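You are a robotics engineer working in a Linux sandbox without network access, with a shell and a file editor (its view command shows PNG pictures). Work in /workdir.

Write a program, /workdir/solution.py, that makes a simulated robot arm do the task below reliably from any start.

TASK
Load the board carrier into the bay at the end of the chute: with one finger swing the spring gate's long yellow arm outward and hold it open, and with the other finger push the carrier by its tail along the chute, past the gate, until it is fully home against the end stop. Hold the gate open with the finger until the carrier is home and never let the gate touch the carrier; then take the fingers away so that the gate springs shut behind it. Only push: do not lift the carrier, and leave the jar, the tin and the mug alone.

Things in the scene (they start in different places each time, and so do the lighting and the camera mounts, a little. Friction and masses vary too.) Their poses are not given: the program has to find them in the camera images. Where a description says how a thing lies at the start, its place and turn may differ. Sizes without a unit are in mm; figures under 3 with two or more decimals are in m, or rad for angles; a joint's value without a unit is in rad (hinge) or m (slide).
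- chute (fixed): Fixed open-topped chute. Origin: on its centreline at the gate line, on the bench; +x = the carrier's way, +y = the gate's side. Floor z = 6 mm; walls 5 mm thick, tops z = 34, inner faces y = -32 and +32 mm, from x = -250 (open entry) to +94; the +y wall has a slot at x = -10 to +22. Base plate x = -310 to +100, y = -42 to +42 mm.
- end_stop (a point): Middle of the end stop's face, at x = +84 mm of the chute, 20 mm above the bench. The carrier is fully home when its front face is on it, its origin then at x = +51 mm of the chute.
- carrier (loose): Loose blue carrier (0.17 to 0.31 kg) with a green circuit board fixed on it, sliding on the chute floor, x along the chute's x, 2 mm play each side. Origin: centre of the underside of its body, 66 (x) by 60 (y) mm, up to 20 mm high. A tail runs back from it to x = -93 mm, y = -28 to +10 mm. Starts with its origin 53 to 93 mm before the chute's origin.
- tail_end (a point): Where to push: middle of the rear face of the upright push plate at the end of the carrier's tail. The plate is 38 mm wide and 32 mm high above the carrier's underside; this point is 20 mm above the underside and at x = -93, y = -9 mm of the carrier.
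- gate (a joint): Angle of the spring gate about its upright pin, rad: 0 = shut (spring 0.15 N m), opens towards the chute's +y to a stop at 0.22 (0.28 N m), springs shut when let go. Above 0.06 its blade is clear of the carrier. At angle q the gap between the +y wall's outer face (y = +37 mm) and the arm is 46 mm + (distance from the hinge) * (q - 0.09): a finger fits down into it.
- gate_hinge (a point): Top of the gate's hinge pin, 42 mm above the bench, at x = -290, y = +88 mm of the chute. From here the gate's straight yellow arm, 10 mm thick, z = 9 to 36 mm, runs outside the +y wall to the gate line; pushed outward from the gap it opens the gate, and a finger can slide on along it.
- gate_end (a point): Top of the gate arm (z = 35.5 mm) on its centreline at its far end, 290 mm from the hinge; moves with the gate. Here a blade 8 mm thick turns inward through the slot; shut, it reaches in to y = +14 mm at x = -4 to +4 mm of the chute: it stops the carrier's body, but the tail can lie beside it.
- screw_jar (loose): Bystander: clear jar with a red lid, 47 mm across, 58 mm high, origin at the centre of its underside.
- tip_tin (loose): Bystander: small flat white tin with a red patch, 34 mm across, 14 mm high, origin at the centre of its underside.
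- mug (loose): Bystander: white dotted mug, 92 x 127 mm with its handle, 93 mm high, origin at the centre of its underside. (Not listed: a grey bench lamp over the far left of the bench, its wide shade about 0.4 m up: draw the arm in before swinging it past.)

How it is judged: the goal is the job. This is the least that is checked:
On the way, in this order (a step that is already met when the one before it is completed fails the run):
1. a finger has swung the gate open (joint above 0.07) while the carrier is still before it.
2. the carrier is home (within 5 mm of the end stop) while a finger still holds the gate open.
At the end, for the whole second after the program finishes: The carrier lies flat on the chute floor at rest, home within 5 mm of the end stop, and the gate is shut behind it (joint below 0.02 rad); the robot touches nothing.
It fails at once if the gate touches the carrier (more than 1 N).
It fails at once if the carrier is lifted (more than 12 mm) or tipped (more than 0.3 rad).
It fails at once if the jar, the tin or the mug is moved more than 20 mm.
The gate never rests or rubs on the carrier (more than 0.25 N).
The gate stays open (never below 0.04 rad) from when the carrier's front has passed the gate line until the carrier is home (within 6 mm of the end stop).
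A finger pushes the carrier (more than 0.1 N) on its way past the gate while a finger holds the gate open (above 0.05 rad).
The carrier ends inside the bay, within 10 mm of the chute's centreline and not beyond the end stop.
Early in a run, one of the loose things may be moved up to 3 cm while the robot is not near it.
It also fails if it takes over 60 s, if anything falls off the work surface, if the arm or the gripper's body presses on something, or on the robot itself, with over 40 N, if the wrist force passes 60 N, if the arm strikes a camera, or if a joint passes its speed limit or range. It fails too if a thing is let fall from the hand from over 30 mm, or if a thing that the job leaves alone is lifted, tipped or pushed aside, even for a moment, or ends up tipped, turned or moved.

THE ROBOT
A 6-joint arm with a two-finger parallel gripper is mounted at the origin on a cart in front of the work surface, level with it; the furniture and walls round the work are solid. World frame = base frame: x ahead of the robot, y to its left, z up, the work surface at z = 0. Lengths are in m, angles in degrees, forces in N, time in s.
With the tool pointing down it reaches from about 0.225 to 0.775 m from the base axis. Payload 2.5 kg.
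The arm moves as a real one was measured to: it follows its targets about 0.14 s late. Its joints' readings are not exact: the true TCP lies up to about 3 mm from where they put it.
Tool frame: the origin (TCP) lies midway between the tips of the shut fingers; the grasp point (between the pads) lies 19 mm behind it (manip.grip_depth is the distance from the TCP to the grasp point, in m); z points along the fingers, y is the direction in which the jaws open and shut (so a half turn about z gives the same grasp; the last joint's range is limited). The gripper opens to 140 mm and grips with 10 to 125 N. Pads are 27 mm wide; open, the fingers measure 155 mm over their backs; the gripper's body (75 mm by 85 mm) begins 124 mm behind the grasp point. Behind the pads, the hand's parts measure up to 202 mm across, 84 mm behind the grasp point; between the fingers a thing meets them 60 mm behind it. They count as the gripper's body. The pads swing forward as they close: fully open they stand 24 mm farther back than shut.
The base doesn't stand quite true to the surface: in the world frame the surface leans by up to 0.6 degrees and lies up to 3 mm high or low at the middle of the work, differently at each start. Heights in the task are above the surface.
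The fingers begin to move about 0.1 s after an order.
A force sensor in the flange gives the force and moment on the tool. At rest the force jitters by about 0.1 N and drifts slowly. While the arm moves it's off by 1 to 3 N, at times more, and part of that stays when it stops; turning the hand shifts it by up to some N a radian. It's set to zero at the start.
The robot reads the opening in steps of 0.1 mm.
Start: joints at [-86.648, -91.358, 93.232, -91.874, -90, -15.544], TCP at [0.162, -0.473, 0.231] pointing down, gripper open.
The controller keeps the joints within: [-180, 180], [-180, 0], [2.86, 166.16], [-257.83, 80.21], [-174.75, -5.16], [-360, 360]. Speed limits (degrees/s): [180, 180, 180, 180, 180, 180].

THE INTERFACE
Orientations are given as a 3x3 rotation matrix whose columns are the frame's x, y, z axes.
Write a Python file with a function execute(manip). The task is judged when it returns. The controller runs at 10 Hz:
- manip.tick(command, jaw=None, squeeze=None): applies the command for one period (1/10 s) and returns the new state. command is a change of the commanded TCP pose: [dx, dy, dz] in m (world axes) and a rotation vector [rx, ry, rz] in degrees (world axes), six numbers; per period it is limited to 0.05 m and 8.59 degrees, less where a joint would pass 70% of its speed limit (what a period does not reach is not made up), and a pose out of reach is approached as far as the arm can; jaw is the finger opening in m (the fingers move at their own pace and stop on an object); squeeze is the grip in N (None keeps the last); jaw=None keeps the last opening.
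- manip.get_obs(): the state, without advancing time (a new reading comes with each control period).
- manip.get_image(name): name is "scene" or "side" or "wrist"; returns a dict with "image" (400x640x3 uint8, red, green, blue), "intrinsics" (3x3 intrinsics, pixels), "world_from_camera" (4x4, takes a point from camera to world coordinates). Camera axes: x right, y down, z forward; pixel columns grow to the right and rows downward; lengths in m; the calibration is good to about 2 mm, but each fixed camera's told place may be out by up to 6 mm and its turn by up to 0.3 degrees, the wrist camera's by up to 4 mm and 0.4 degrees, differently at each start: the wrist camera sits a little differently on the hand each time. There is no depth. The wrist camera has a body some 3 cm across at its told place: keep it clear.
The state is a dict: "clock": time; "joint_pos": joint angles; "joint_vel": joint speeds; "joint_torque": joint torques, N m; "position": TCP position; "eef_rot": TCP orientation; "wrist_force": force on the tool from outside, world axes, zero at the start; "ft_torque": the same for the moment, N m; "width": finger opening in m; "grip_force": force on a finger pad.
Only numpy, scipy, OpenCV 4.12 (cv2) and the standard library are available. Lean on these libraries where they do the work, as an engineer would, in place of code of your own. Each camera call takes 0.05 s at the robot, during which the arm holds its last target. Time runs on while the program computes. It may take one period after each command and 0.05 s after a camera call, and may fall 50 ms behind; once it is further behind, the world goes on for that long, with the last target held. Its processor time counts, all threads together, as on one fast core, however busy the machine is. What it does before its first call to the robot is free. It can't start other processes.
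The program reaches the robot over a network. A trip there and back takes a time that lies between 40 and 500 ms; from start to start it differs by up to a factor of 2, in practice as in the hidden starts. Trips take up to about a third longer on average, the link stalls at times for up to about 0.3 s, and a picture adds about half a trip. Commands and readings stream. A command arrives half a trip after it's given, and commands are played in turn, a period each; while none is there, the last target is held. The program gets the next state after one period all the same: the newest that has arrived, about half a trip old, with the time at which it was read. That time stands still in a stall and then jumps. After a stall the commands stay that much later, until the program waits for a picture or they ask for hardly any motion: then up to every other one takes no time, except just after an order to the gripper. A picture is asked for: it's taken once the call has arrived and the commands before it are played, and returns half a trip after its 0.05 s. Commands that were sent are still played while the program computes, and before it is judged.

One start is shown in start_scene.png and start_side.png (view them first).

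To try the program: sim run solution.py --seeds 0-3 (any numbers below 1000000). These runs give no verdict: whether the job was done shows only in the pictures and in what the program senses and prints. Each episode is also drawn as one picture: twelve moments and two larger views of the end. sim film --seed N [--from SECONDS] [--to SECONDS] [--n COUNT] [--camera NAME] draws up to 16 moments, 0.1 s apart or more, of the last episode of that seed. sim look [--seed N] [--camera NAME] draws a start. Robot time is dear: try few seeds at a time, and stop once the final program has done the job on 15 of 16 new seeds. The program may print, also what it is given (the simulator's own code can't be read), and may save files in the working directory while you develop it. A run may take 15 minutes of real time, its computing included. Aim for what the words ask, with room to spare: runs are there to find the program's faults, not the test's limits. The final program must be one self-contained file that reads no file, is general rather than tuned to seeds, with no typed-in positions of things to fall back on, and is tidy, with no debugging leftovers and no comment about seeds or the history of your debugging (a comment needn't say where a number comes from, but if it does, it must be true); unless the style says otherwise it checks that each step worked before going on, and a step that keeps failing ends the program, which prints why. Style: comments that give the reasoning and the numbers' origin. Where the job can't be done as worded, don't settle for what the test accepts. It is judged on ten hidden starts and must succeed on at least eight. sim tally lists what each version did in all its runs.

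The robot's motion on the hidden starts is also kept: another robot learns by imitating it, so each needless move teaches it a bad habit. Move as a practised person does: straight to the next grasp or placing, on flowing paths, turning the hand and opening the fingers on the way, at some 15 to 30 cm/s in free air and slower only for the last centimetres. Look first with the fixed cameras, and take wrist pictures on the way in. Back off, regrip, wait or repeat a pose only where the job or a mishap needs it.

View /workdir/start_scene.png

View /workdir/start_side.png

```bash
cd /workdir; ls -la; sim --help; sim run --help; sim look --help; sim film --help; nproc; python3 -c "import matplotlib"
```

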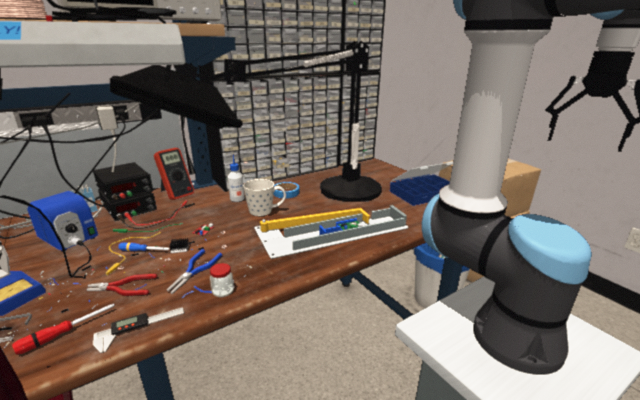

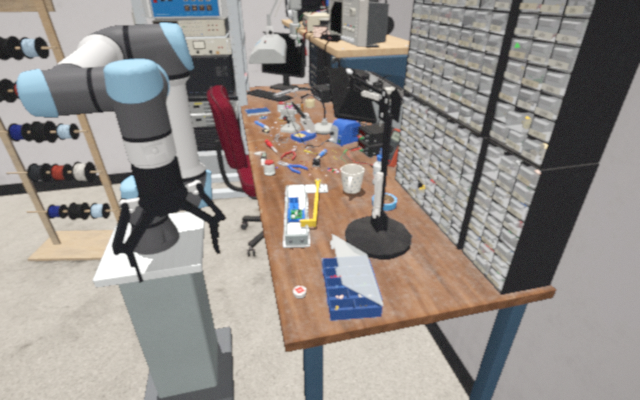

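```text
total 816
drwxr-xr-x  3 agent agent   4096 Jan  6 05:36 .
drwxr-xr-x 23 root  root    4096 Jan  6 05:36 ..
drwxr-xr-x  2 agent agent   4096 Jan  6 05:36 pics
-rw-r--r--  1 agent agent 413730 Jan  1  1970 start_scene.png
-rw-r--r--  1 agent agent 403113 Jan  1  1970 start_side.png
usage: sim [-h] {run,look,film,tally} ...

positional arguments:
  {run,look,film,tally}

options:
  -h, --help            show this help message and exit
usage: sim run [-h] [--seeds SEEDS] [--film] program

positional arguments:
  program

options:
  -h, --help     show this help message and exit
  --seeds SEEDS
  --film
usage: sim look [-h] [--seed SEED] [--camera CAMERA]

options:
  -h, --help       show this help message and exit
  --seed SEED
  --camera CAMERA
usage: sim film [-h] [--seed SEED] [--from START] [--to STOP] [--n N]
                [--camera CAMERA]

options:
  -h, --help       show this help message and exit
  --seed SEED
  --from START
  --to STOP
  --n N
  --camera CAMERA
4
Traceback (most recent call last):
  File "<string>", line 1, in <module>
    import matplotlib
ModuleNotFoundError: No module named 'matplotlib'
```

```bash
cd /workdir; mkdir -p d; cat > cap.py <<'E'
import numpy as np, pickle, os, glob
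def execute(manip):
    o=manip.get_obs()
    ims={n:manip.get_image(n) for n in ("scene","side","wrist")}
    key=int(abs(ims['scene']['world_from_camera'][0,3])*1e6)
    pickle.dump((o,ims),open(f"/workdir/d/cap_{key}.pkl","wb"))
    np.set_printoptions(precision=4,suppress=True)
    print(key,o,manip.get_obs()['clock'])
    for n in ims: print(n,ims[n]['intrinsics'],ims[n]['world_from_camera'])
E
sim run cap.py --seeds 0-7 > cap.log; head -70 cap.log; grep -E "seed|clock" cap.log | cut -c1-100; ls d pics
```

```text
seed 0: ran (1.69 s)
  peaks (forces smoothed over 0.04 s; joint_speed as a share of its limit): {'wrist_N': 0.03, 'joint_speed': 0.0}
  printed:
    213716 {'clock': 0.0, 'joint_pos': array([-86.6491, -91.3588,  93.2331, -91.8738, -90.0002, -15.5469]), 'joint_vel': array([ 0.0992, -0.0695, -0.2446, -0.0576, -0.179 , -0.0015]), 'joint_torque': array([ -0.0865, -22.5691, -23.7153,  -2.6462,   0.0038,   0.0022]), 'position': array([ 0.1619, -0.4731,  0.2312]), 'eef_rot': array([[ 0.3239, -0.9461, -0.    ],
           [-0.9461, -0.3239,  0.    ],
           [-0.    ,  0.    , -1.    ]]), 'wrist_force': array([0., 0., 0.]), 'ft_torque': array([-0.    , -0.0004,  0.0002]), 'grip_force': 0.0, 'width': 0.139992} 0.3667
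    scene [[356.3596   0.     317.3981]
     [  0.     356.3596 200.4535]
     [  0.       0.       1.    ]] [[-0.5899 -0.3417  0.7316 -0.2137]
     [-0.8069  0.2829 -0.5185  0.5598]
     [-0.0298 -0.8962 -0.4426  0.5124]
     [ 0.      0.      0.      1.    ]]
    side [[370.9771   0.     317.1205]
     [  0.     370.9771 194.5151]
     [  0.       0.       1.    ]] [[ 0.9683 -0.1421  0.2055  0.2867]
     [-0.2488 -0.4751  0.844  -1.0725]
     [-0.0223 -0.8684 -0.4954  0.7097]
     [ 0.      0.      0.      1.    ]]
    wrist [[360.1268   0.     319.7044]
     [  0.     360.1268 196.5404]
     [  0.       0.       1.    ]] [[-0.9459 -0.3176 -0.0664  0.165 ]
     [-0.3245  0.9252  0.1966 -0.544 ]
     [-0.001   0.2076 -0.9782  0.4558]
     [ 0.      0.      0.      1.    ]]
seed 1: ran (1.83 s)
  peaks (forces smoothed over 0.04 s; joint_speed as a share of its limit): {'wrist_N': 0.02, 'joint_speed': 0.0}
  printed:
    193392 {'clock': 0.0, 'joint_pos': array([-86.6484, -91.3574,  93.2317, -91.8745, -90.0002, -15.5441]), 'joint_vel': array([-0.0097,  0.0299, -0.1829, -0.0078,  0.233 ,  0.1967]), 'joint_torque': array([  0.2013, -22.8182, -23.6965,  -2.6348,   0.0264,   0.0054]), 'position': array([ 0.1619, -0.4731,  0.2312]), 'eef_rot': array([[ 0.3238, -0.9461, -0.    ],
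           [-0.9461, -0.3238, -0.    ],
           [ 0.    ,  0.    , -1.    ]]), 'wrist_force': array([0., 0., 0.]), 'ft_torque': array([0.0047, 0.0031, 0.0018]), 'grip_force': 0.0, 'width': 0.139992} 0.4917
    scene [[356.3596   0.     317.3981]
     [  0.     356.3596 200.4535]
     [  0.       0.       1.    ]] [[-0.559  -0.3697  0.7422 -0.1934]
     [-0.8292  0.2493 -0.5003  0.5813]
     [-0.0001 -0.8951 -0.446   0.5152]
     [ 0.      0.      0.      1.    ]]
    side [[370.9771   0.     317.1205]
     [  0.     370.9771 194.5151]
     [  0.       0.       1.    ]] [[ 0.9724 -0.138   0.188   0.3103]
     [-0.2325 -0.5129  0.8264 -1.0631]
     [-0.0176 -0.8473 -0.5308  0.7389]
     [ 0.      0.      0.      1.    ]]
    wrist [[360.1268   0.     319.7044]
     [  0.     360.1268 196.5404]
     [  0.       0.       1.    ]] [[-0.9459 -0.3176 -0.0664  0.165 ]
     [-0.3245  0.9252  0.1966 -0.544 ]
     [-0.001   0.2076 -0.9782  0.4558]
     [ 0.      0.      0.      1.    ]]
seed 2: ran (1.85 s)
  peaks (forces smoothed over 0.04 s; joint_speed as a share of its limit): {'wrist_N': 0.02, 'joint_speed': 0.0}
  printed:
    219378 {'clock': 0.0, 'joint_pos': array([-86.647 , -91.3574,  93.2324, -91.8738, -90.0009, -15.5427]), 'joint_vel': array([-0.0722, -0.0957,  0.1377,  0.0746,  0.1355, -0.1599]), 'joint_torque': array([ -0.1514, -22.5279, -23.7175,  -2.649 ,   0.0008,  -0.0041]), 'position': array([ 0.1619, -0.4731,  0.2312]), 'eef_rot': array([[ 0.3238, -0.9461, -0.    ],
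           [-0.9461, -0.3238,  0.    ],
           [-0.    ,  0.    , -1.    ]]), 'wrist_force': array([0., 0., 0.]), 'ft_torque': array([-0.0001,  0.0007,  0.0005]), 'grip_force': 0.0, 'width': 0.139992} 0.5
    scene [[356.3596   0.     317.3981]
     [  0.     356.3596 200.4535]
     [  0.       0.       1.    ]] [[-0.5682 -0.3656  0.7372 -0.2194]
     [-0.8229  0.2585 -0.506   0.5588]
     [-0.0056 -0.8942 -0.4477  0.5169]
     [ 0.      0.      0.      1.    ]]
    side [[370.9771   0.     317.1205]
     [  0.     370.9771 194.5151]
     [  0.       0.       1.    ]] [[ 0.9714 -0.1287  0.1996  0.308 ]
     [-0.237  -0.4717  0.8493 -1.0736]
     [-0.0151 -0.8723 -0.4887  0.7227]
     [ 0.      0.      0.      1.    ]]
    wrist [[360.1268   0.     319.7044]
     [  0.     360.1268 196.5404]
     [  0.       0.       1.    ]] [[-0.9459 -0.3176 -0.0664  0.165 ]
     [-0.3245  0.9252  0.1966 -0.544 ]
seed 0: ran (1.69 s)
    213716 {'clock': 0.0, 'joint_pos': array([-86.6491, -91.3588,  93.2331, -91.8738, -90.0002, -15.
seed 1: ran (1.83 s)
    193392 {'clock': 0.0, 'joint_pos': array([-86.6484, -91.3574,  93.2317, -91.8745, -90.0002, -15.
seed 2: ran (1.85 s)
    219378 {'clock': 0.0, 'joint_pos': array([-86.647 , -91.3574,  93.2324, -91.8738, -90.0009, -15.
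seed 3: ran (1.72 s)
    214024 {'clock': 0.0, 'joint_pos': array([-86.6477, -91.3574,  93.2317, -91.8738, -89.9988, -15.
seed 4: ran (1.77 s)
    199280 {'clock': 0.0, 'joint_pos': array([-86.6477, -91.3574,  93.2324, -91.8731, -89.9995, -15.
seed 5: ran (1.97 s)
    206809 {'clock': 0.0, 'joint_pos': array([-86.6477, -91.3588,  93.2317, -91.8752, -89.9995, -15.
seed 6: ran (1.92 s)
    192246 {'clock': 0.0, 'joint_pos': array([-86.6491, -91.3588,  93.2317, -91.8745, -90.0016, -15.
seed 7: ran (1.72 s)
    230102 {'clock': 0.0, 'joint_pos': array([-86.6491, -91.3574,  93.2317, -91.8758, -89.9995, -15.
d:
cap_192246.pkl
cap_193392.pkl
cap_199280.pkl
cap_206809.pkl
cap_213716.pkl
cap_214024.pkl
cap_219378.pkl
cap_230102.pkl

pics:
```

```bash
cd /workdir; i=0; for k in 213716 193392 219378 214024 199280 206809 192246 230102; do mv d/cap_$k.pkl d/s$i.pkl; i=$((i+1)); done
cat > mont.py <<'E'
import pickle,cv2,numpy as np
A=[];B=[]
for i in range(8):
    o,ims=pickle.load(open(f'd/s{i}.pkl','rb'))
    A.append(cv2.resize(ims['scene']['image'][160:300,190:450,::-1],None,fx=3,fy=3,interpolation=cv2.INTER_CUBIC))
    B.append(cv2.resize(ims['side']['image'][150:290,250:380,::-1],None,fx=3.5,fy=3.5,interpolation=cv2.INTER_CUBIC))
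cv2.imwrite('a.png',np.vstack([np.hstack(A[i:i+2]) for i in range(0,8,2)]))
cv2.imwrite('b.png',np.vstack([np.hstack(B[i:i+4]) for i in range(0,8,4)]))
E
python3 mont.py
```

View /workdir/a.png

View /workdir/b.png

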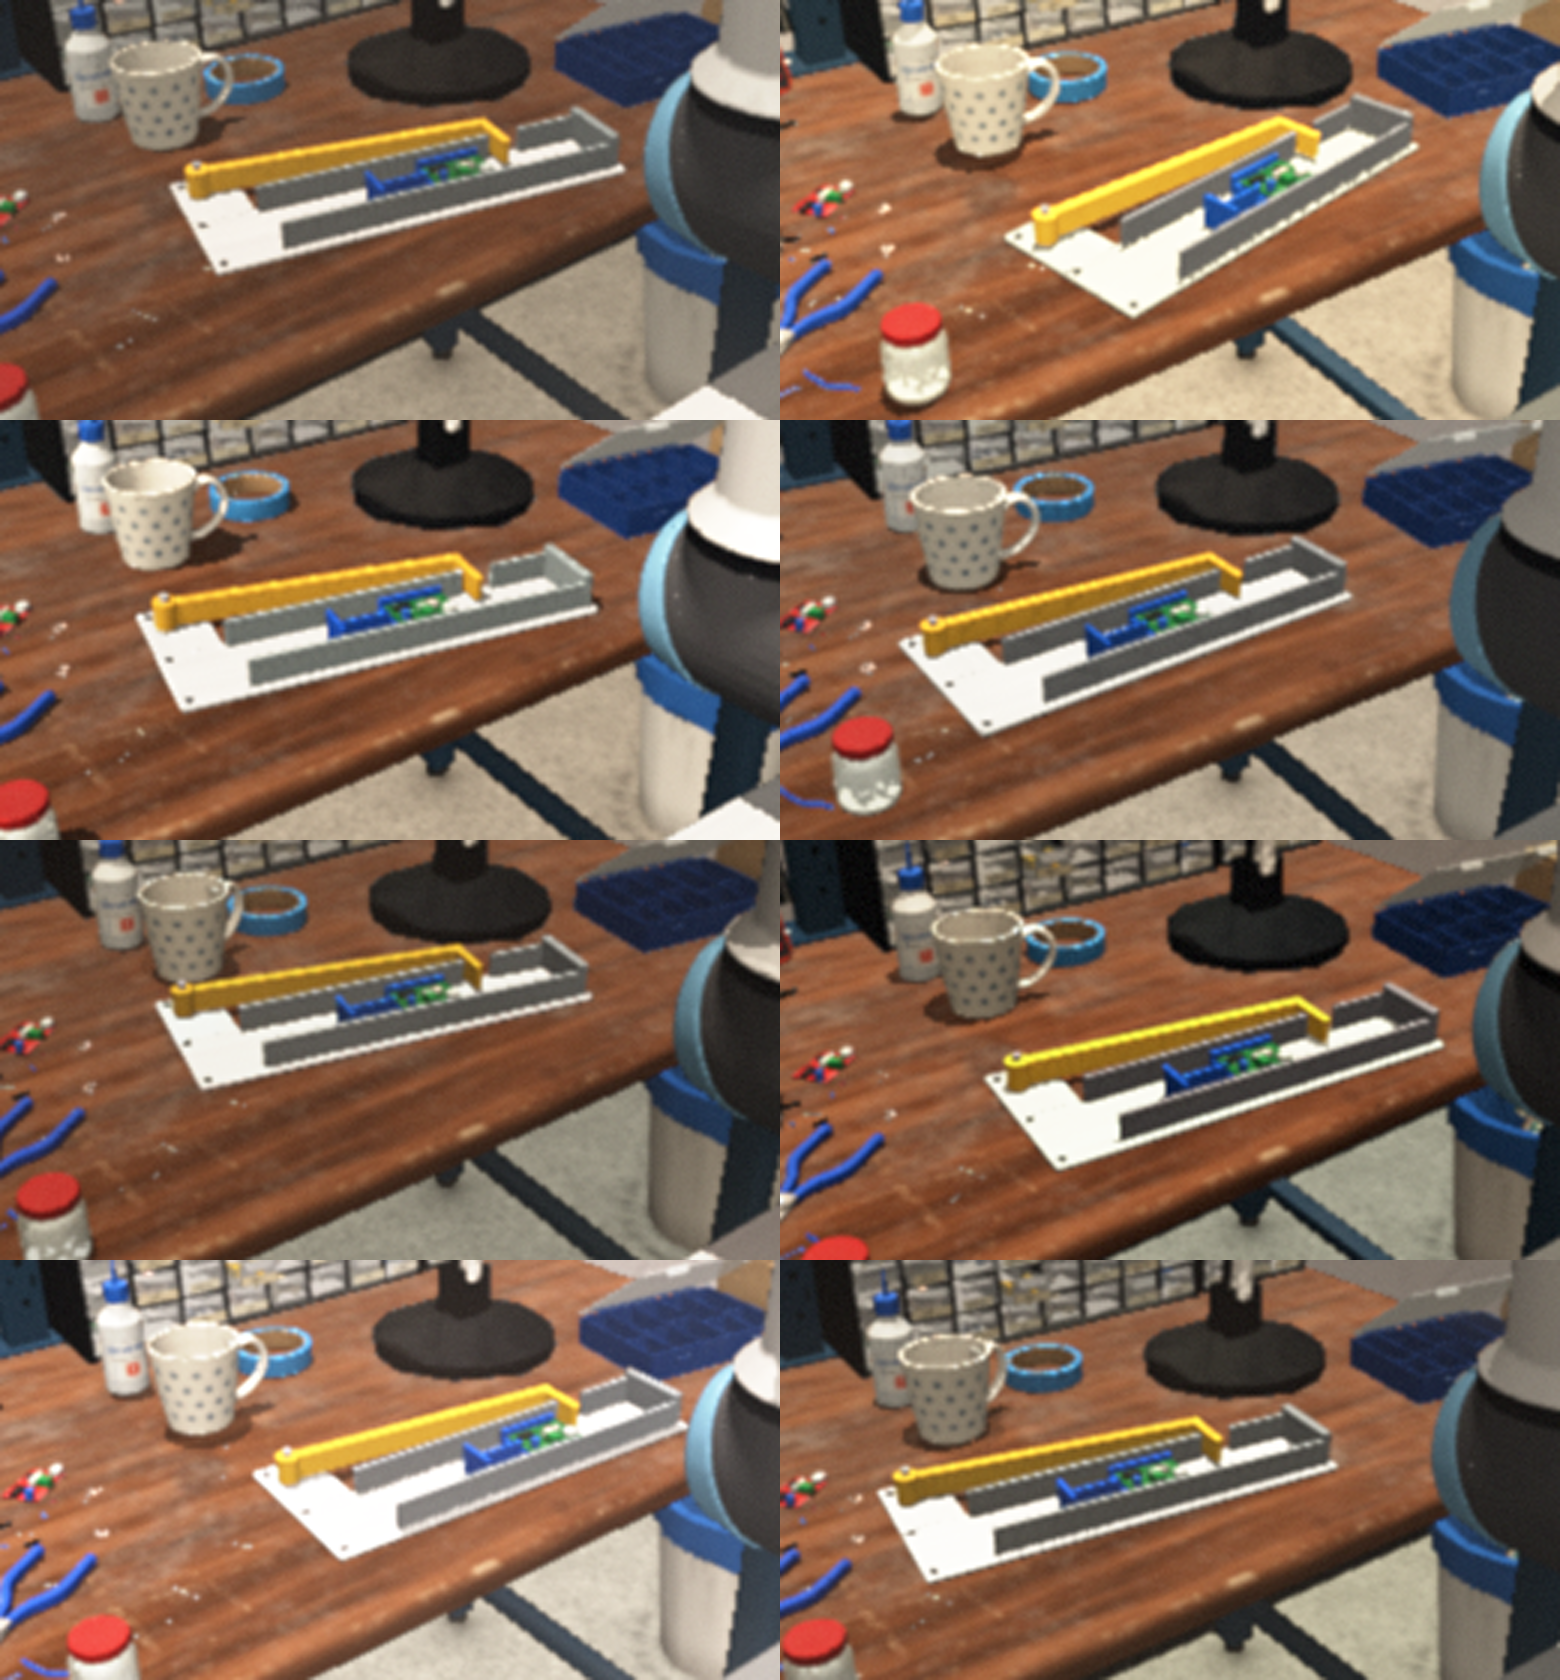

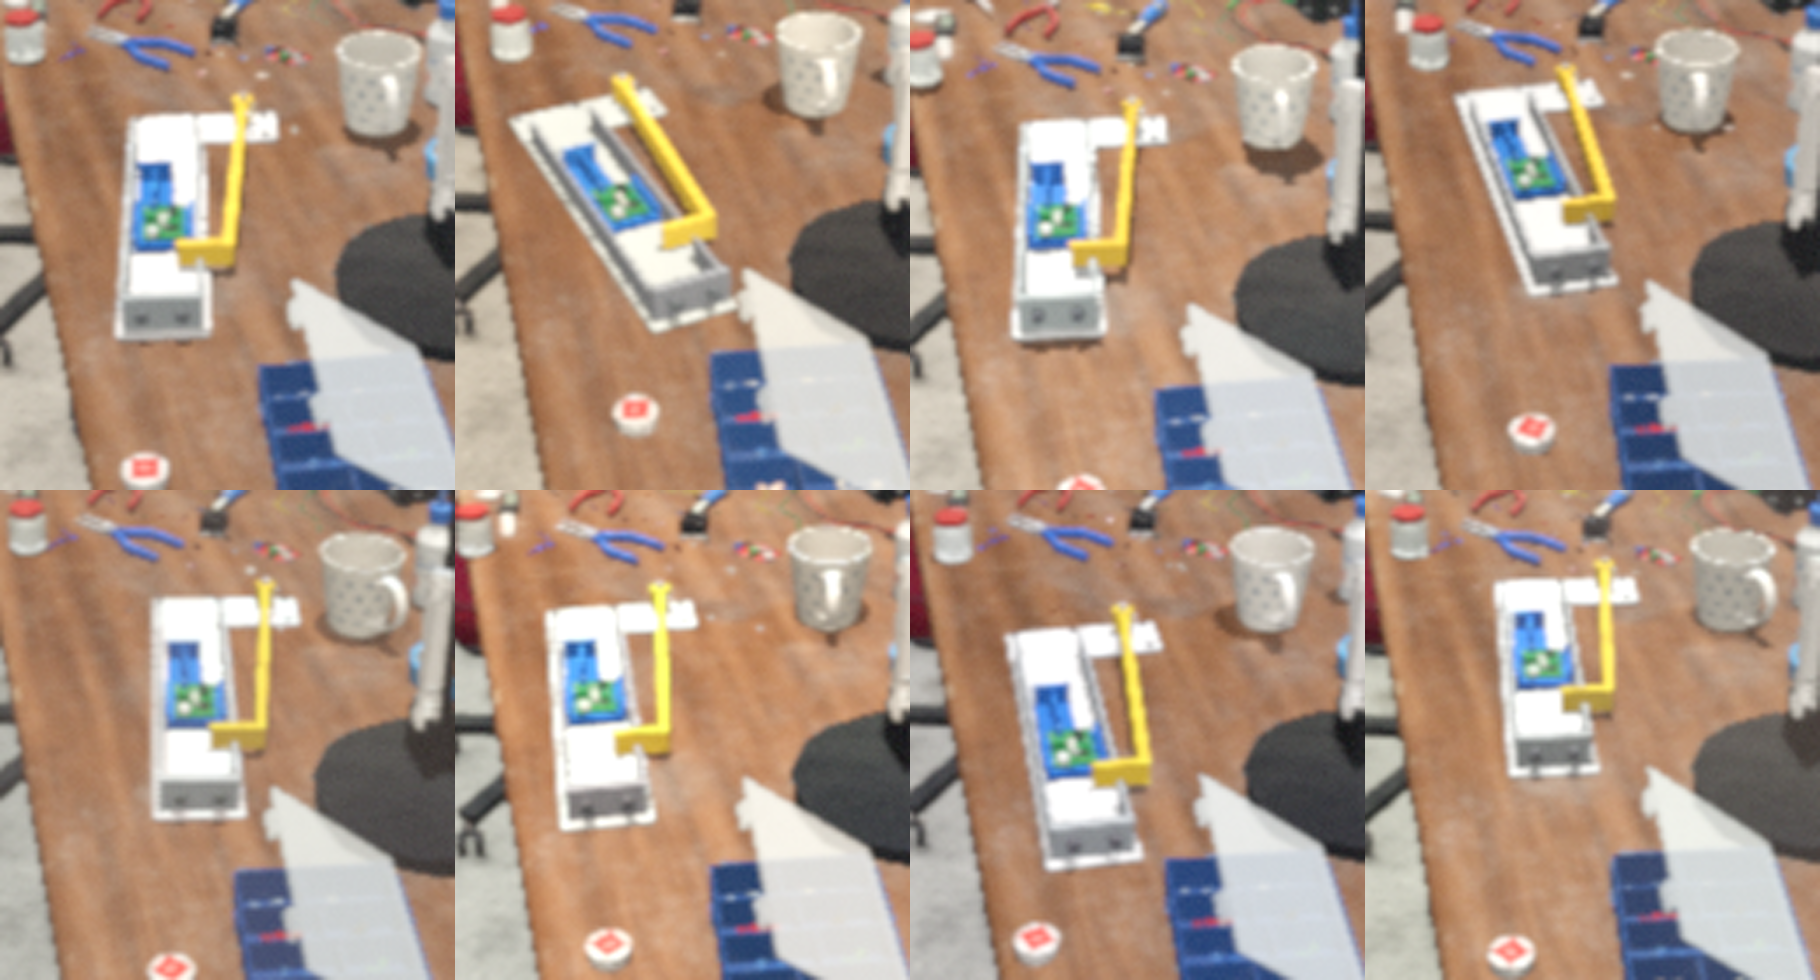

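```bash
cd /workdir; cat > coarse.py <<'E'
import numpy as np, cv2
from scipy import ndimage
from scipy.spatial.transform import Rotation as Rot
def project(v,P):
    T=v['world_from_camera'];c=(P-T[:3,3])@T[:3,:3];u=c@v['intrinsics'].T
    return u[...,:2]/u[...,2:]
def sample(im,uv):
    return ndimage.map_coordinates(im,[uv[...,1],uv[...,0]],order=1)
def mask(v,lo,hi):
    return cv2.inRange(cv2.cvtColor(v['image'],cv2.COLOR_RGB2HSV),lo,hi).astype(np.float32)/255
def coarse(views):
    g=np.stack(np.meshgrid(np.arange(.2,.85,.003),np.arange(-.6,.6,.003),[.028],indexing='ij'),-1)[:,:,0]
    both=lambda lo,hi:np.all([sample(mask(v,lo,hi),project(v,g))>.4 for v in views],0)
    y=both((17,110,90),(35,255,255))
    lab,n=ndimage.label(ndimage.binary_dilation(y,iterations=2))
    P=g[y&(lab==1+np.argmax(np.bincount(lab[y])[1:]))][:,:2]
    c=P.mean(0);ax=np.linalg.svd(P-c,full_matrices=False)[2][0]
    s=(P-c)@ax;t=(P-c)@[-ax[1],ax[0]]
    if s[np.argmax(abs(t))]<0: ax,s,t=-ax,-s,-t
    A=P[s<s.max()-.03];c=A.mean(0);a2=np.linalg.svd(A-c,full_matrices=False)[2][0];ax=a2*np.sign(a2@ax)
    s=(P-c)@ax
    hinge=c+ax*((s.max()+s.min())/2-.142)
    yaw=np.arctan2(ax[1],ax[0])+.09
    R=Rot.from_euler('z',yaw).as_matrix()
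    return np.r_[hinge,0]-R@[-.29,.088,0],yaw,s.max()-s.min(),t.min(),t.max()
E
cat > t.py <<'E'
from coarse import *
import pickle
for i in range(8):
    o,ims=pickle.load(open(f'd/s{i}.pkl','rb'))
    r=coarse([ims['scene'],ims['side']]);print(r[0].round(3),np.degrees(r[1]).round(1),np.round(r[2:],3))
o,ims=pickle.load(open(f'd/s0.pkl','rb'))
v=ims['scene'];T=v['world_from_camera']
for uv in [(112,80),(240,125),(175,66)]:
    d=T[:3,:3]@np.linalg.solve(v['intrinsics'],[*uv,1])
    for z in (.25,.3,.35,.4):
        p=T[:3,3]+d*(z-T[2,3])/d[2];print(uv,p.round(2),project(ims['side'],p).round())
Tt=np.eye(4);Tt[:3,:3]=o['eef_rot'];Tt[:3,3]=o['position'];print((np.linalg.inv(Tt)@ims['wrist']['world_from_camera']).round(4))
cv2.imwrite('a.png',np.vstack([np.hstack([pickle.load(open(f'd/s{i+j}.pkl','rb'))[1]['wrist']['image'][...,::-1] for j in (0,1)]) for i in (0,2)]))
E
python3 t.py
```

View /workdir/a.png

```text
[ 0.454 -0.073  0.   ] -102.4 [ 0.316 -0.038  0.019]
[ 0.49  -0.083  0.   ] -78.6 [ 0.323 -0.036  0.021]
[ 0.459 -0.028  0.   ] -100.6 [ 0.309 -0.037  0.018]
[ 0.501 -0.014  0.   ] -87.7 [ 0.314 -0.038  0.017]
[ 0.513 -0.054  0.   ] -100.1 [ 0.318 -0.04   0.017]
[ 0.43  -0.095  0.   ] -95.7 [ 0.232 -0.034  0.019]
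[ 0.456 -0.122  0.   ] -93.7 [ 0.33  -0.039  0.02 ]
[ 0.482 -0.043  0.   ] -96.8 [ 0.223 -0.034  0.018]
(112, 80) [2.33 0.24 0.25] [668.  86.]
(112, 80) [1.84 0.3  0.3 ] [576.  80.]
(112, 80) [1.36 0.36 0.35] [476.  74.]
(112, 80) [0.88 0.42 0.4 ] [367.  68.]
(240, 125) [0.78 0.13 0.25] [369. 128.]
(240, 125) [0.59 0.21 0.3 ] [312. 113.]
(240, 125) [0.4  0.29 0.35] [256.  98.]
(240, 125) [0.21 0.38 0.4 ] [201.  83.]
(175, 66) [ 2.89 -0.3   0.25] [931. 106.]
(175, 66) [ 2.3  -0.14  0.3 ] [772.  95.]
(175, 66) [1.71 0.03 0.35] [612.  85.]
(175, 66) [1.12 0.19 0.4 ] [450.  75.]
[[ 6.000e-04 -9.782e-01 -2.076e-01  6.810e-02]
 [ 1.000e+00  8.000e-04 -8.000e-04  2.010e-02]
 [ 1.000e-03 -2.076e-01  9.782e-01 -2.246e-01]
 [ 0.000e+00  0.000e+00  0.000e+00  1.000e+00]]
```

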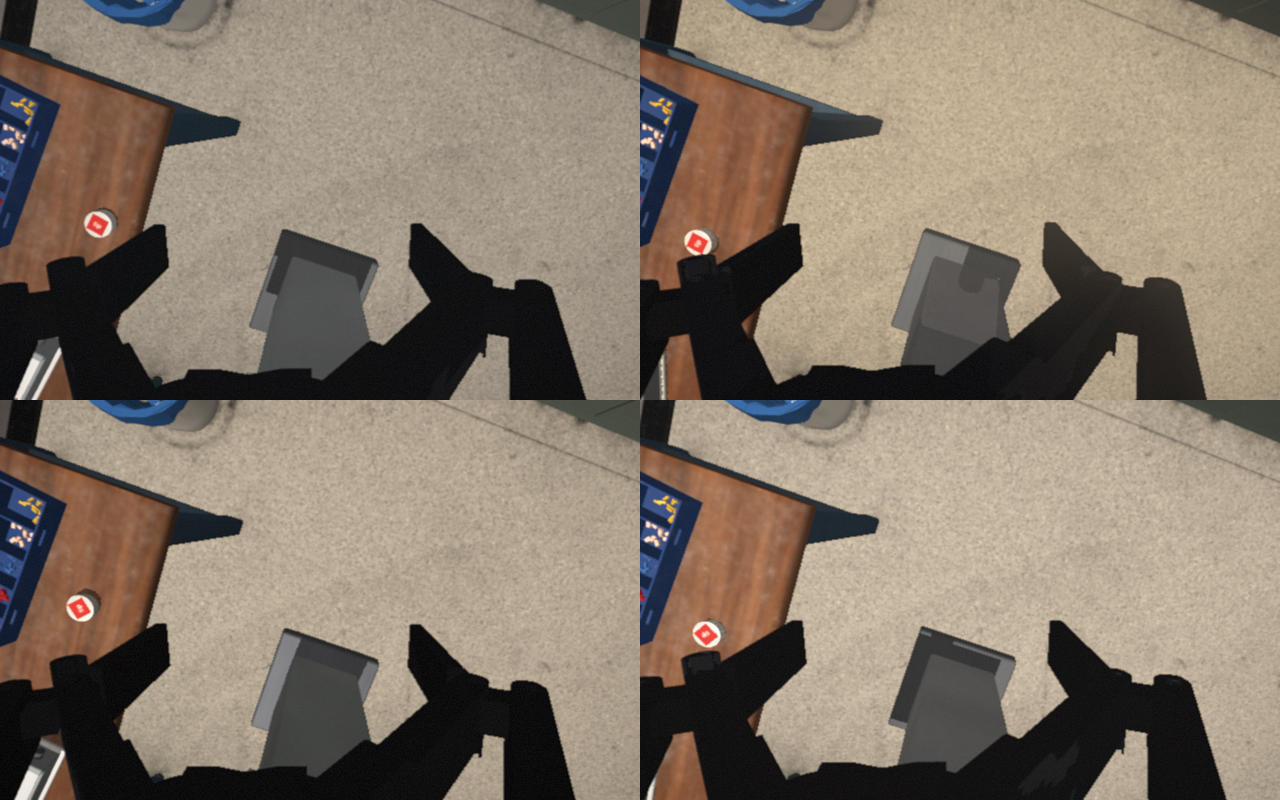

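```bash
cd /workdir; cat coarse.py > ex.py; cat >> ex.py <<'E'
import pickle
def execute(manip):
    o=manip.get_obs(); ims={n:manip.get_image(n) for n in ("scene","side","wrist")}
    org,yaw=coarse([ims['scene'],ims['side']])[:2]
    C=Rot.from_euler('z',yaw).as_matrix(); Rt=C@np.diag([1,-1,-1.])
    st=dict(p=o['position'].copy(),R=o['eef_rot'].copy());rec=[];log=[]
    def go(pc,n,jaw):
        p=org+C@pc;rv=Rot.from_matrix(Rt@st['R'].T).as_rotvec(degrees=True)
        u=np.linspace(0,1,n+1);s=3*u**2-2*u**3
        for k,d in enumerate(np.diff(s)):
            ob=manip.tick(np.r_[(p-st['p'])*d,rv*d],jaw=jaw);log.append((st['p']+(p-st['p'])*s[k+1],ob))
        st['p']=p;st['R']=Rt
    def pic(): im=manip.get_image('wrist');rec.append((manip.get_obs(),im,st['p']))
    go([-.17,.024,.15],28,.055);pic()
    go([-.2,.024,.07],8,.055);pic();go([-.2,.024,.07],5,.055);pic()
    go([-.2,.038,.06],8,.083);pic()
    go([-.056,.038,.06],14,.083);pic()
    go([-.056,.024,.15],10,.055);pic()
    key=int(abs(ims['scene']['world_from_camera'][0,3])*1e6)
    pickle.dump((o,ims,rec,log),open(f"/workdir/d/ex_{key}.pkl","wb"))
    for p,ob in log[:52]: print(round(ob['clock'],2),((ob['position']-p)*1e3).round(1),ob['width'],ob['wrist_force'].round(1))
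E
sim run ex.py --seeds 0-1 | cut -c1-170
python3 -c "
import pickle,cv2,numpy as np
o,ims,rec,log=pickle.load(open('d/ex_213716.pkl','rb'))
I=[r[1]['image'][...,::-1] for r in rec]
cv2.imwrite('a.png',np.vstack([np.hstack(I[i:i+2]) for i in (0,2,4)]))
o,ims,rec,log=pickle.load(open('d/ex_193392.pkl','rb'))
cv2.imwrite('b.png',cv2.resize(np.hstack([I[0][:,200:440],rec[2][1]['image'][:,200:440,::-1]]),None,fx=3.5,fy=3.5,interpolation=cv2.INTER_CUBIC))
for ob,im,p in rec:
    T=im['world_from_camera'];print(ob['clock'],(T[:3,3]-ob['eef_rot']@[.0681,.0201,-.2246]-p)*1e3,(ob['position']-p)*1e3)
"
```

View /workdir/a.png

View /workdir/b.png

```text
seed 0: ran (9.81 s)
  peaks (forces smoothed over 0.04 s; joint_speed as a share of its limit): {'wrist_N': 0.7, 'joint_speed': 0.38}
  printed:
    0.47 [-1.3 -2.1  0.3] 0.139992 [-0.2 -0.   0.1]
    0.57 [-4.7 -7.5  1.1] 0.132126 [-0.2 -0.5 -0.7]
    0.67 [ -8.9 -14.2   1.9] 0.10727400000000001 [-0.5 -0.4  0.1]
    0.72 [-15.4 -24.6   3.5] 0.094734 [-0.8 -0.8 -0.4]
    0.87 [-16.9 -27.2   3.9] 0.057456 [-0.5 -1.1 -0.5]
    0.97 [-20.4 -32.9   4.8] 0.054948000000000004 [-0.9 -1.1 -0.5]
    1.07 [-23.5 -38.    5.6] 0.054948000000000004 [-0.3  0.3  0.1]
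    1.17 [-26.2 -42.6   6.3] 0.054948000000000004 [ 0.2 -0.6 -0.5]
    1.27 [-28.5 -46.5   6.9] 0.054948000000000004 [-0.1 -0.3 -0.2]
    1.37 [-30.5 -50.    7.4] 0.054948000000000004 [ 0.   1.1 -0.6]
    1.47 [-32.1 -52.8   7.7] 0.054948000000000004 [ 0.6 -0.6 -0.2]
    1.57 [-33.3 -55.    8.1] 0.054948000000000004 [ 0.  -0.5 -0.1]
    1.67 [-34.2 -56.6   8.2] 0.054948000000000004 [ 1.4 -1.   0. ]
    1.77 [-34.8 -57.7   8.4] 0.054948000000000004 [ 0.8  0.6 -0.8]
    1.87 [-35.  -58.2   8.4] 0.054948000000000004 [ 1.8 -0.7 -0.1]
    1.97 [-34.9 -58.1   8.4] 0.054948000000000004 [ 2.4 -1.4 -0.4]
    2.07 [-34.4 -57.4   8.3] 0.054948000000000004 [ 1.8 -1.4 -0.6]
    2.17 [-33.6 -56.1   8.1] 0.054948000000000004 [ 1.3 -0.8 -0.5]
    2.27 [-32.5 -54.2   7.9] 0.054948000000000004 [ 1.8 -0.5  0.6]
    2.37 [-31.  -51.6   7.6] 0.054948000000000004 [ 1.6 -0.8 -0.6]
    2.47 [-29.1 -48.5   7.1] 0.054948000000000004 [ 2.5 -0.6 -0. ]
    2.57 [-26.9 -44.6   6.6] 0.054948000000000004 [ 2.7 -1.3  0.3]
    2.67 [-24.3 -40.2   6. ] 0.054948000000000004 [ 2.6 -0.9 -0.4]
    2.77 [-21.3 -35.1   5.2] 0.054948000000000004 [ 3.7  0.1 -1. ]
    2.87 [-18.  -29.5   4.4] 0.054948000000000004 [ 2.9 -1.7  0.1]
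    2.97 [-14.2 -23.3   3.4] 0.054948000000000004 [ 3.3 -0.8  0.4]
    3.07 [-10.1 -16.5   2.4] 0.054948000000000004 [ 3.4 -0.8 -0. ]
    3.17 [-5.6 -9.1  1.3] 0.054948000000000004 [ 2.9 -1.2 -0.7]
    3.4 [-0.7 -1.8  3.5] 0.054948000000000004 [ 2.8 -1.7  0.1]
    3.5 [-0.9 -4.3 11.4] 0.054948000000000004 [ 2.8 -1.4  0.3]
    3.6 [-1.4 -7.2 19.6] 0.054948000000000004 [ 2.5 -1.7  0. ]
    3.7 [-1.8 -9.3 25.2] 0.054948000000000004 [ 2.9 -1.9  0.6]
    3.8 [ -1.9 -10.1  27.5] 0.054948000000000004 [ 3.3 -2.   0.6]
    3.9 [-1.8 -9.6 26.2] 0.054948000000000004 [ 3.3 -2.  -0.6]
    3.99 [-1.6 -8.3 22.5] 0.054948000000000004 [ 3.  -0.7  0.5]
    4.1 [-1.  -4.8 12.9] 0.054948000000000004 [ 3.3 -1.8 -0.4]
    4.33 [-0.2 -0.3  0.8] 0.054948000000000004 [ 3.  -1.5 -0.3]
    4.43 [-0.1 -0.1  0.2] 0.054948000000000004 [ 2.9 -1.4 -0.2]
    4.53 [-0.  -0.   0.1] 0.054948000000000004 [ 2.9 -1.5 -0.5]
    4.63 [ 0. -0.  0.] 0.054948000000000004 [ 3.1 -1.5 -0.1]
    4.73 [ 0. -0.  0.] 0.054948000000000004 [ 3.1 -1.8 -0.2]
    4.97 [-0.6  0.1  0.4] 0.054948000000000004 [ 3.  -1.7 -0.3]
    5.08 [-1.9  0.4  1.4] 0.06498000000000001 [ 3.  -1.8 -0.1]
    5.17 [-3.2  0.7  2.4] 0.082764 [ 2.5 -2.   0. ]
    5.28 [-4.1  0.9  3.1] 0.08299200000000001 [ 2.7 -1.9  0.1]
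    5.38 [-4.5  1.   3.3] 0.08299200000000001 [ 2.8 -1.1  0.1]
    5.47 [-4.3  0.9  3.2] 0.08299200000000001 [ 2.8 -1.5  0. ]
    5.58 [-3.6  0.8  2.6] 0.08299200000000001 [ 2.9 -1.4 -0.2]
    5.67 [-2.2  0.5  1.6] 0.08299200000000001 [ 3.3 -1.5  0.1]
    5.91 [0.3 2.  0.1] 0.08299200000000001 [ 3.  -1.1 -0.1]
    6.01 [1.5 6.9 0. ] 0.08299200000000001 [ 3.  -0.7  0. ]
    6.11 [ 2.8 12.6  0. ] 0.08299200000000001 [ 3.2 -0.6 -0.1]
seed 1: ran (10.29 s)
  peaks (forces smoothed over 0.04 s; joint_speed as a share of its limit): {'wrist_N': 0.71, 'joint_speed': 0.32}
  printed:
    0.59 [-1.2 -2.1  0.3] 0.139992 [-0.1 -0.1 -0. ]
    0.68 [-4.5 -7.9  1.1] 0.139992 [ 0.1  0.2 -0.2]
    0.79 [ -8.8 -15.5   2.2] 0.115596 [-0.5 -0.3 -0.4]
    0.89 [-13.3 -23.4   3.3] 0.09063 [-0.3 -0.7 -0.2]
    0.99 [-17.5 -30.9   4.4] 0.06555 [-0.2 -0.7 -0.1]
    1.09 [-21.5 -38.2   5.5] 0.055062 [-0.9 -0.3  0.3]
    1.19 [-25.3 -45.    6.6] 0.054948000000000004 [-0.8 -0.5 -0.3]
    1.29 [-28.4 -50.8   7.4] 0.054948000000000004 [-0.4 -0.4  1.1]
    1.39 [-31.1 -55.7   8.2] 0.054948000000000004 [ 0.4 -0.3 -0. ]
    1.47 [-36.7 -65.9   9.7] 0.054948000000000004 [ 0.1  0.2 -0.7]
    1.59 [-35.2 -63.5   9.3] 0.054948000000000004 [-1.   0.8 -0.7]
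    1.69 [-36.6 -66.3   9.7] 0.054948000000000004 [-0.6 -0.6 -0.1]
    1.79 [-37.6 -68.4  10. ] 0.054948000000000004 [-1.5  0.6  0.5]
    1.89 [-38.3 -69.8  10.2] 0.054948000000000004 [-0.5 -0.4  0.9]
    1.98 [-40.  -72.9  10.6] 0.054948000000000004 [-0.7 -0.3  0.4]
    2.09 [-38.5 -70.5  10.2] 0.054948000000000004 [ 0.3 -0.1 -0.4]
    2.19 [-38.  -69.7  10. ] 0.054948000000000004 [ 0.8  1.  -0.6]
    2.29 [-37.2 -68.3   9.9] 0.054948000000000004 [0.8 0.4 0.7]
    2.39 [-36.  -66.1   9.6] 0.054948000000000004 [0.2 0.2 0.8]
    2.49 [-34.4 -63.1   9.2] 0.054948000000000004 [ 0.   0.5 -0.1]
    2.59 [-32.4 -59.4   8.7] 0.054948000000000004 [-0.2  0.9 -0.1]
    2.68 [-31.2 -57.    8.3] 0.054948000000000004 [-0.1 -0.8  0.6]
    2.78 [-28.3 -51.6   7.6] 0.054948000000000004 [-0.3  0.4  1.3]
    2.89 [-24.  -43.7   6.4] 0.054948000000000004 [-0.7  0.3  0.2]
    2.99 [-20.4 -37.    5.5] 0.054948000000000004 [-0.9 -0.3 -0.3]
    3.09 [-16.4 -29.6   4.4] 0.054948000000000004 [-0.5  0.2 -1. ]
    3.19 [-11.9 -21.4   3.2] 0.054948000000000004 [ 0.1 -0.2 -0.8]
    3.27 [ -7.9 -14.2   2.1] 0.054948000000000004 [ 0.2  0.3 -0.5]
    3.58 [-0.1 -1.8  3.5] 0.054948000000000004 [ 0.  -0.2 -0.2]
    3.68 [ 0.9 -4.4 11.9] 0.054948000000000004 [-0.2 -0.3 -0.1]
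    3.78 [ 1.7 -8.  21.7] 0.054948000000000004 [-0.2 -0.   0.6]
    3.88 [  2.4 -10.8  29.4] 0.054948000000000004 [-0.3 -0.6  0.8]
    3.98 [  2.7 -12.1  32.9] 0.054948000000000004 [-0.8  0.   0.4]
    4.08 [  2.7 -11.8  32.2] 0.054948000000000004 [-0.4 -0.2  0.2]
    4.18 [  2.2 -10.   27. ] 0.054948000000000004 [-0.5 -0.5  0.1]
    4.28 [ 1.4 -6.4 17.5] 0.054948000000000004 [-0.4  0.2 -0.5]
    4.58 [-0.  -0.2  0.6] 0.054948000000000004 [ 0.1 -0.2  0.1]
    4.67 [-0.  -0.   0.1] 0.054948000000000004 [-0.5 -0.5  0. ]
    4.78 [-0. -0.  0.] 0.054948000000000004 [-0.4 -0.1  0.4]
    4.88 [0. 0. 0.] 0.054948000000000004 [-0.4 -0.1  0.3]
    4.97 [0. 0. 0.] 0.054948000000000004 [-0.5 -0.3  0. ]
    5.27 [-0.6 -0.1  0.4] 0.054948000000000004 [-0.5 -0.1  0.3]
    5.37 [-2.  -0.4  1.5] 0.057342000000000004 [-0.4 -0.2  0.6]
    5.47 [-3.6 -0.7  2.6] 0.081054 [-0.8 -0.3  0.6]
    5.57 [-4.9 -1.   3.6] 0.08299200000000001 [-0.2 -0.   0.7]
    5.65 [-5.9 -1.2  4.4] 0.08299200000000001 [-0.8 -0.2 -0.2]
    5.77 [-5.5 -1.1  4. ] 0.08299200000000001 [-0.9 -0.1  0.2]
    5.86 [-4.8 -1.   3.5] 0.08299200000000001 [-0.5 -0.4  0. ]
    5.97 [-3.  -0.6  2.2] 0.08299200000000001 [-1.2 -0.   0. ]
    6.27 [-0.5  2.   0.1] 0.08299200000000001 [-1.  -0.   0.1]
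    6.36 [-1.6  7.5  0. ] 0.08299200000000001 [-0.8  0.3 -0.1]
    6.47 [-2.9 14.4  0. ] 0.08299200000000001 [-0.6  0.5 -0.3]
seed 0 drawn, picture: /workdir/pics/film_10_0.png
seed 1 drawn, picture: /workdir/pics/film_10_1.png
2 run
3.4833 [-2.91176916 -5.30430783  0.77530428] [-1.04815801 -1.78030439  0.25786598]
4.475 [ 0.49049483 -2.84027262  7.6346934 ] [ 0.06499099 -0.97301044  2.60008634]
5.1667 [-0.01774807 -0.00117327  0.04131686] [-0.00109613  0.00463926 -0.00339658]
6.1667 [-1.36768572 -0.2781367   0.99517176] [-0.42382516 -0.08734077  0.28343813]
7.7583 [-0.9778912   4.90799147  0.02251244] [-0.29576498  1.47721665 -0.00352527]
8.95 [ 1.08357283  0.10959041 -5.70449689] [ 0.47908728  0.00927701 -1.88870524]
```

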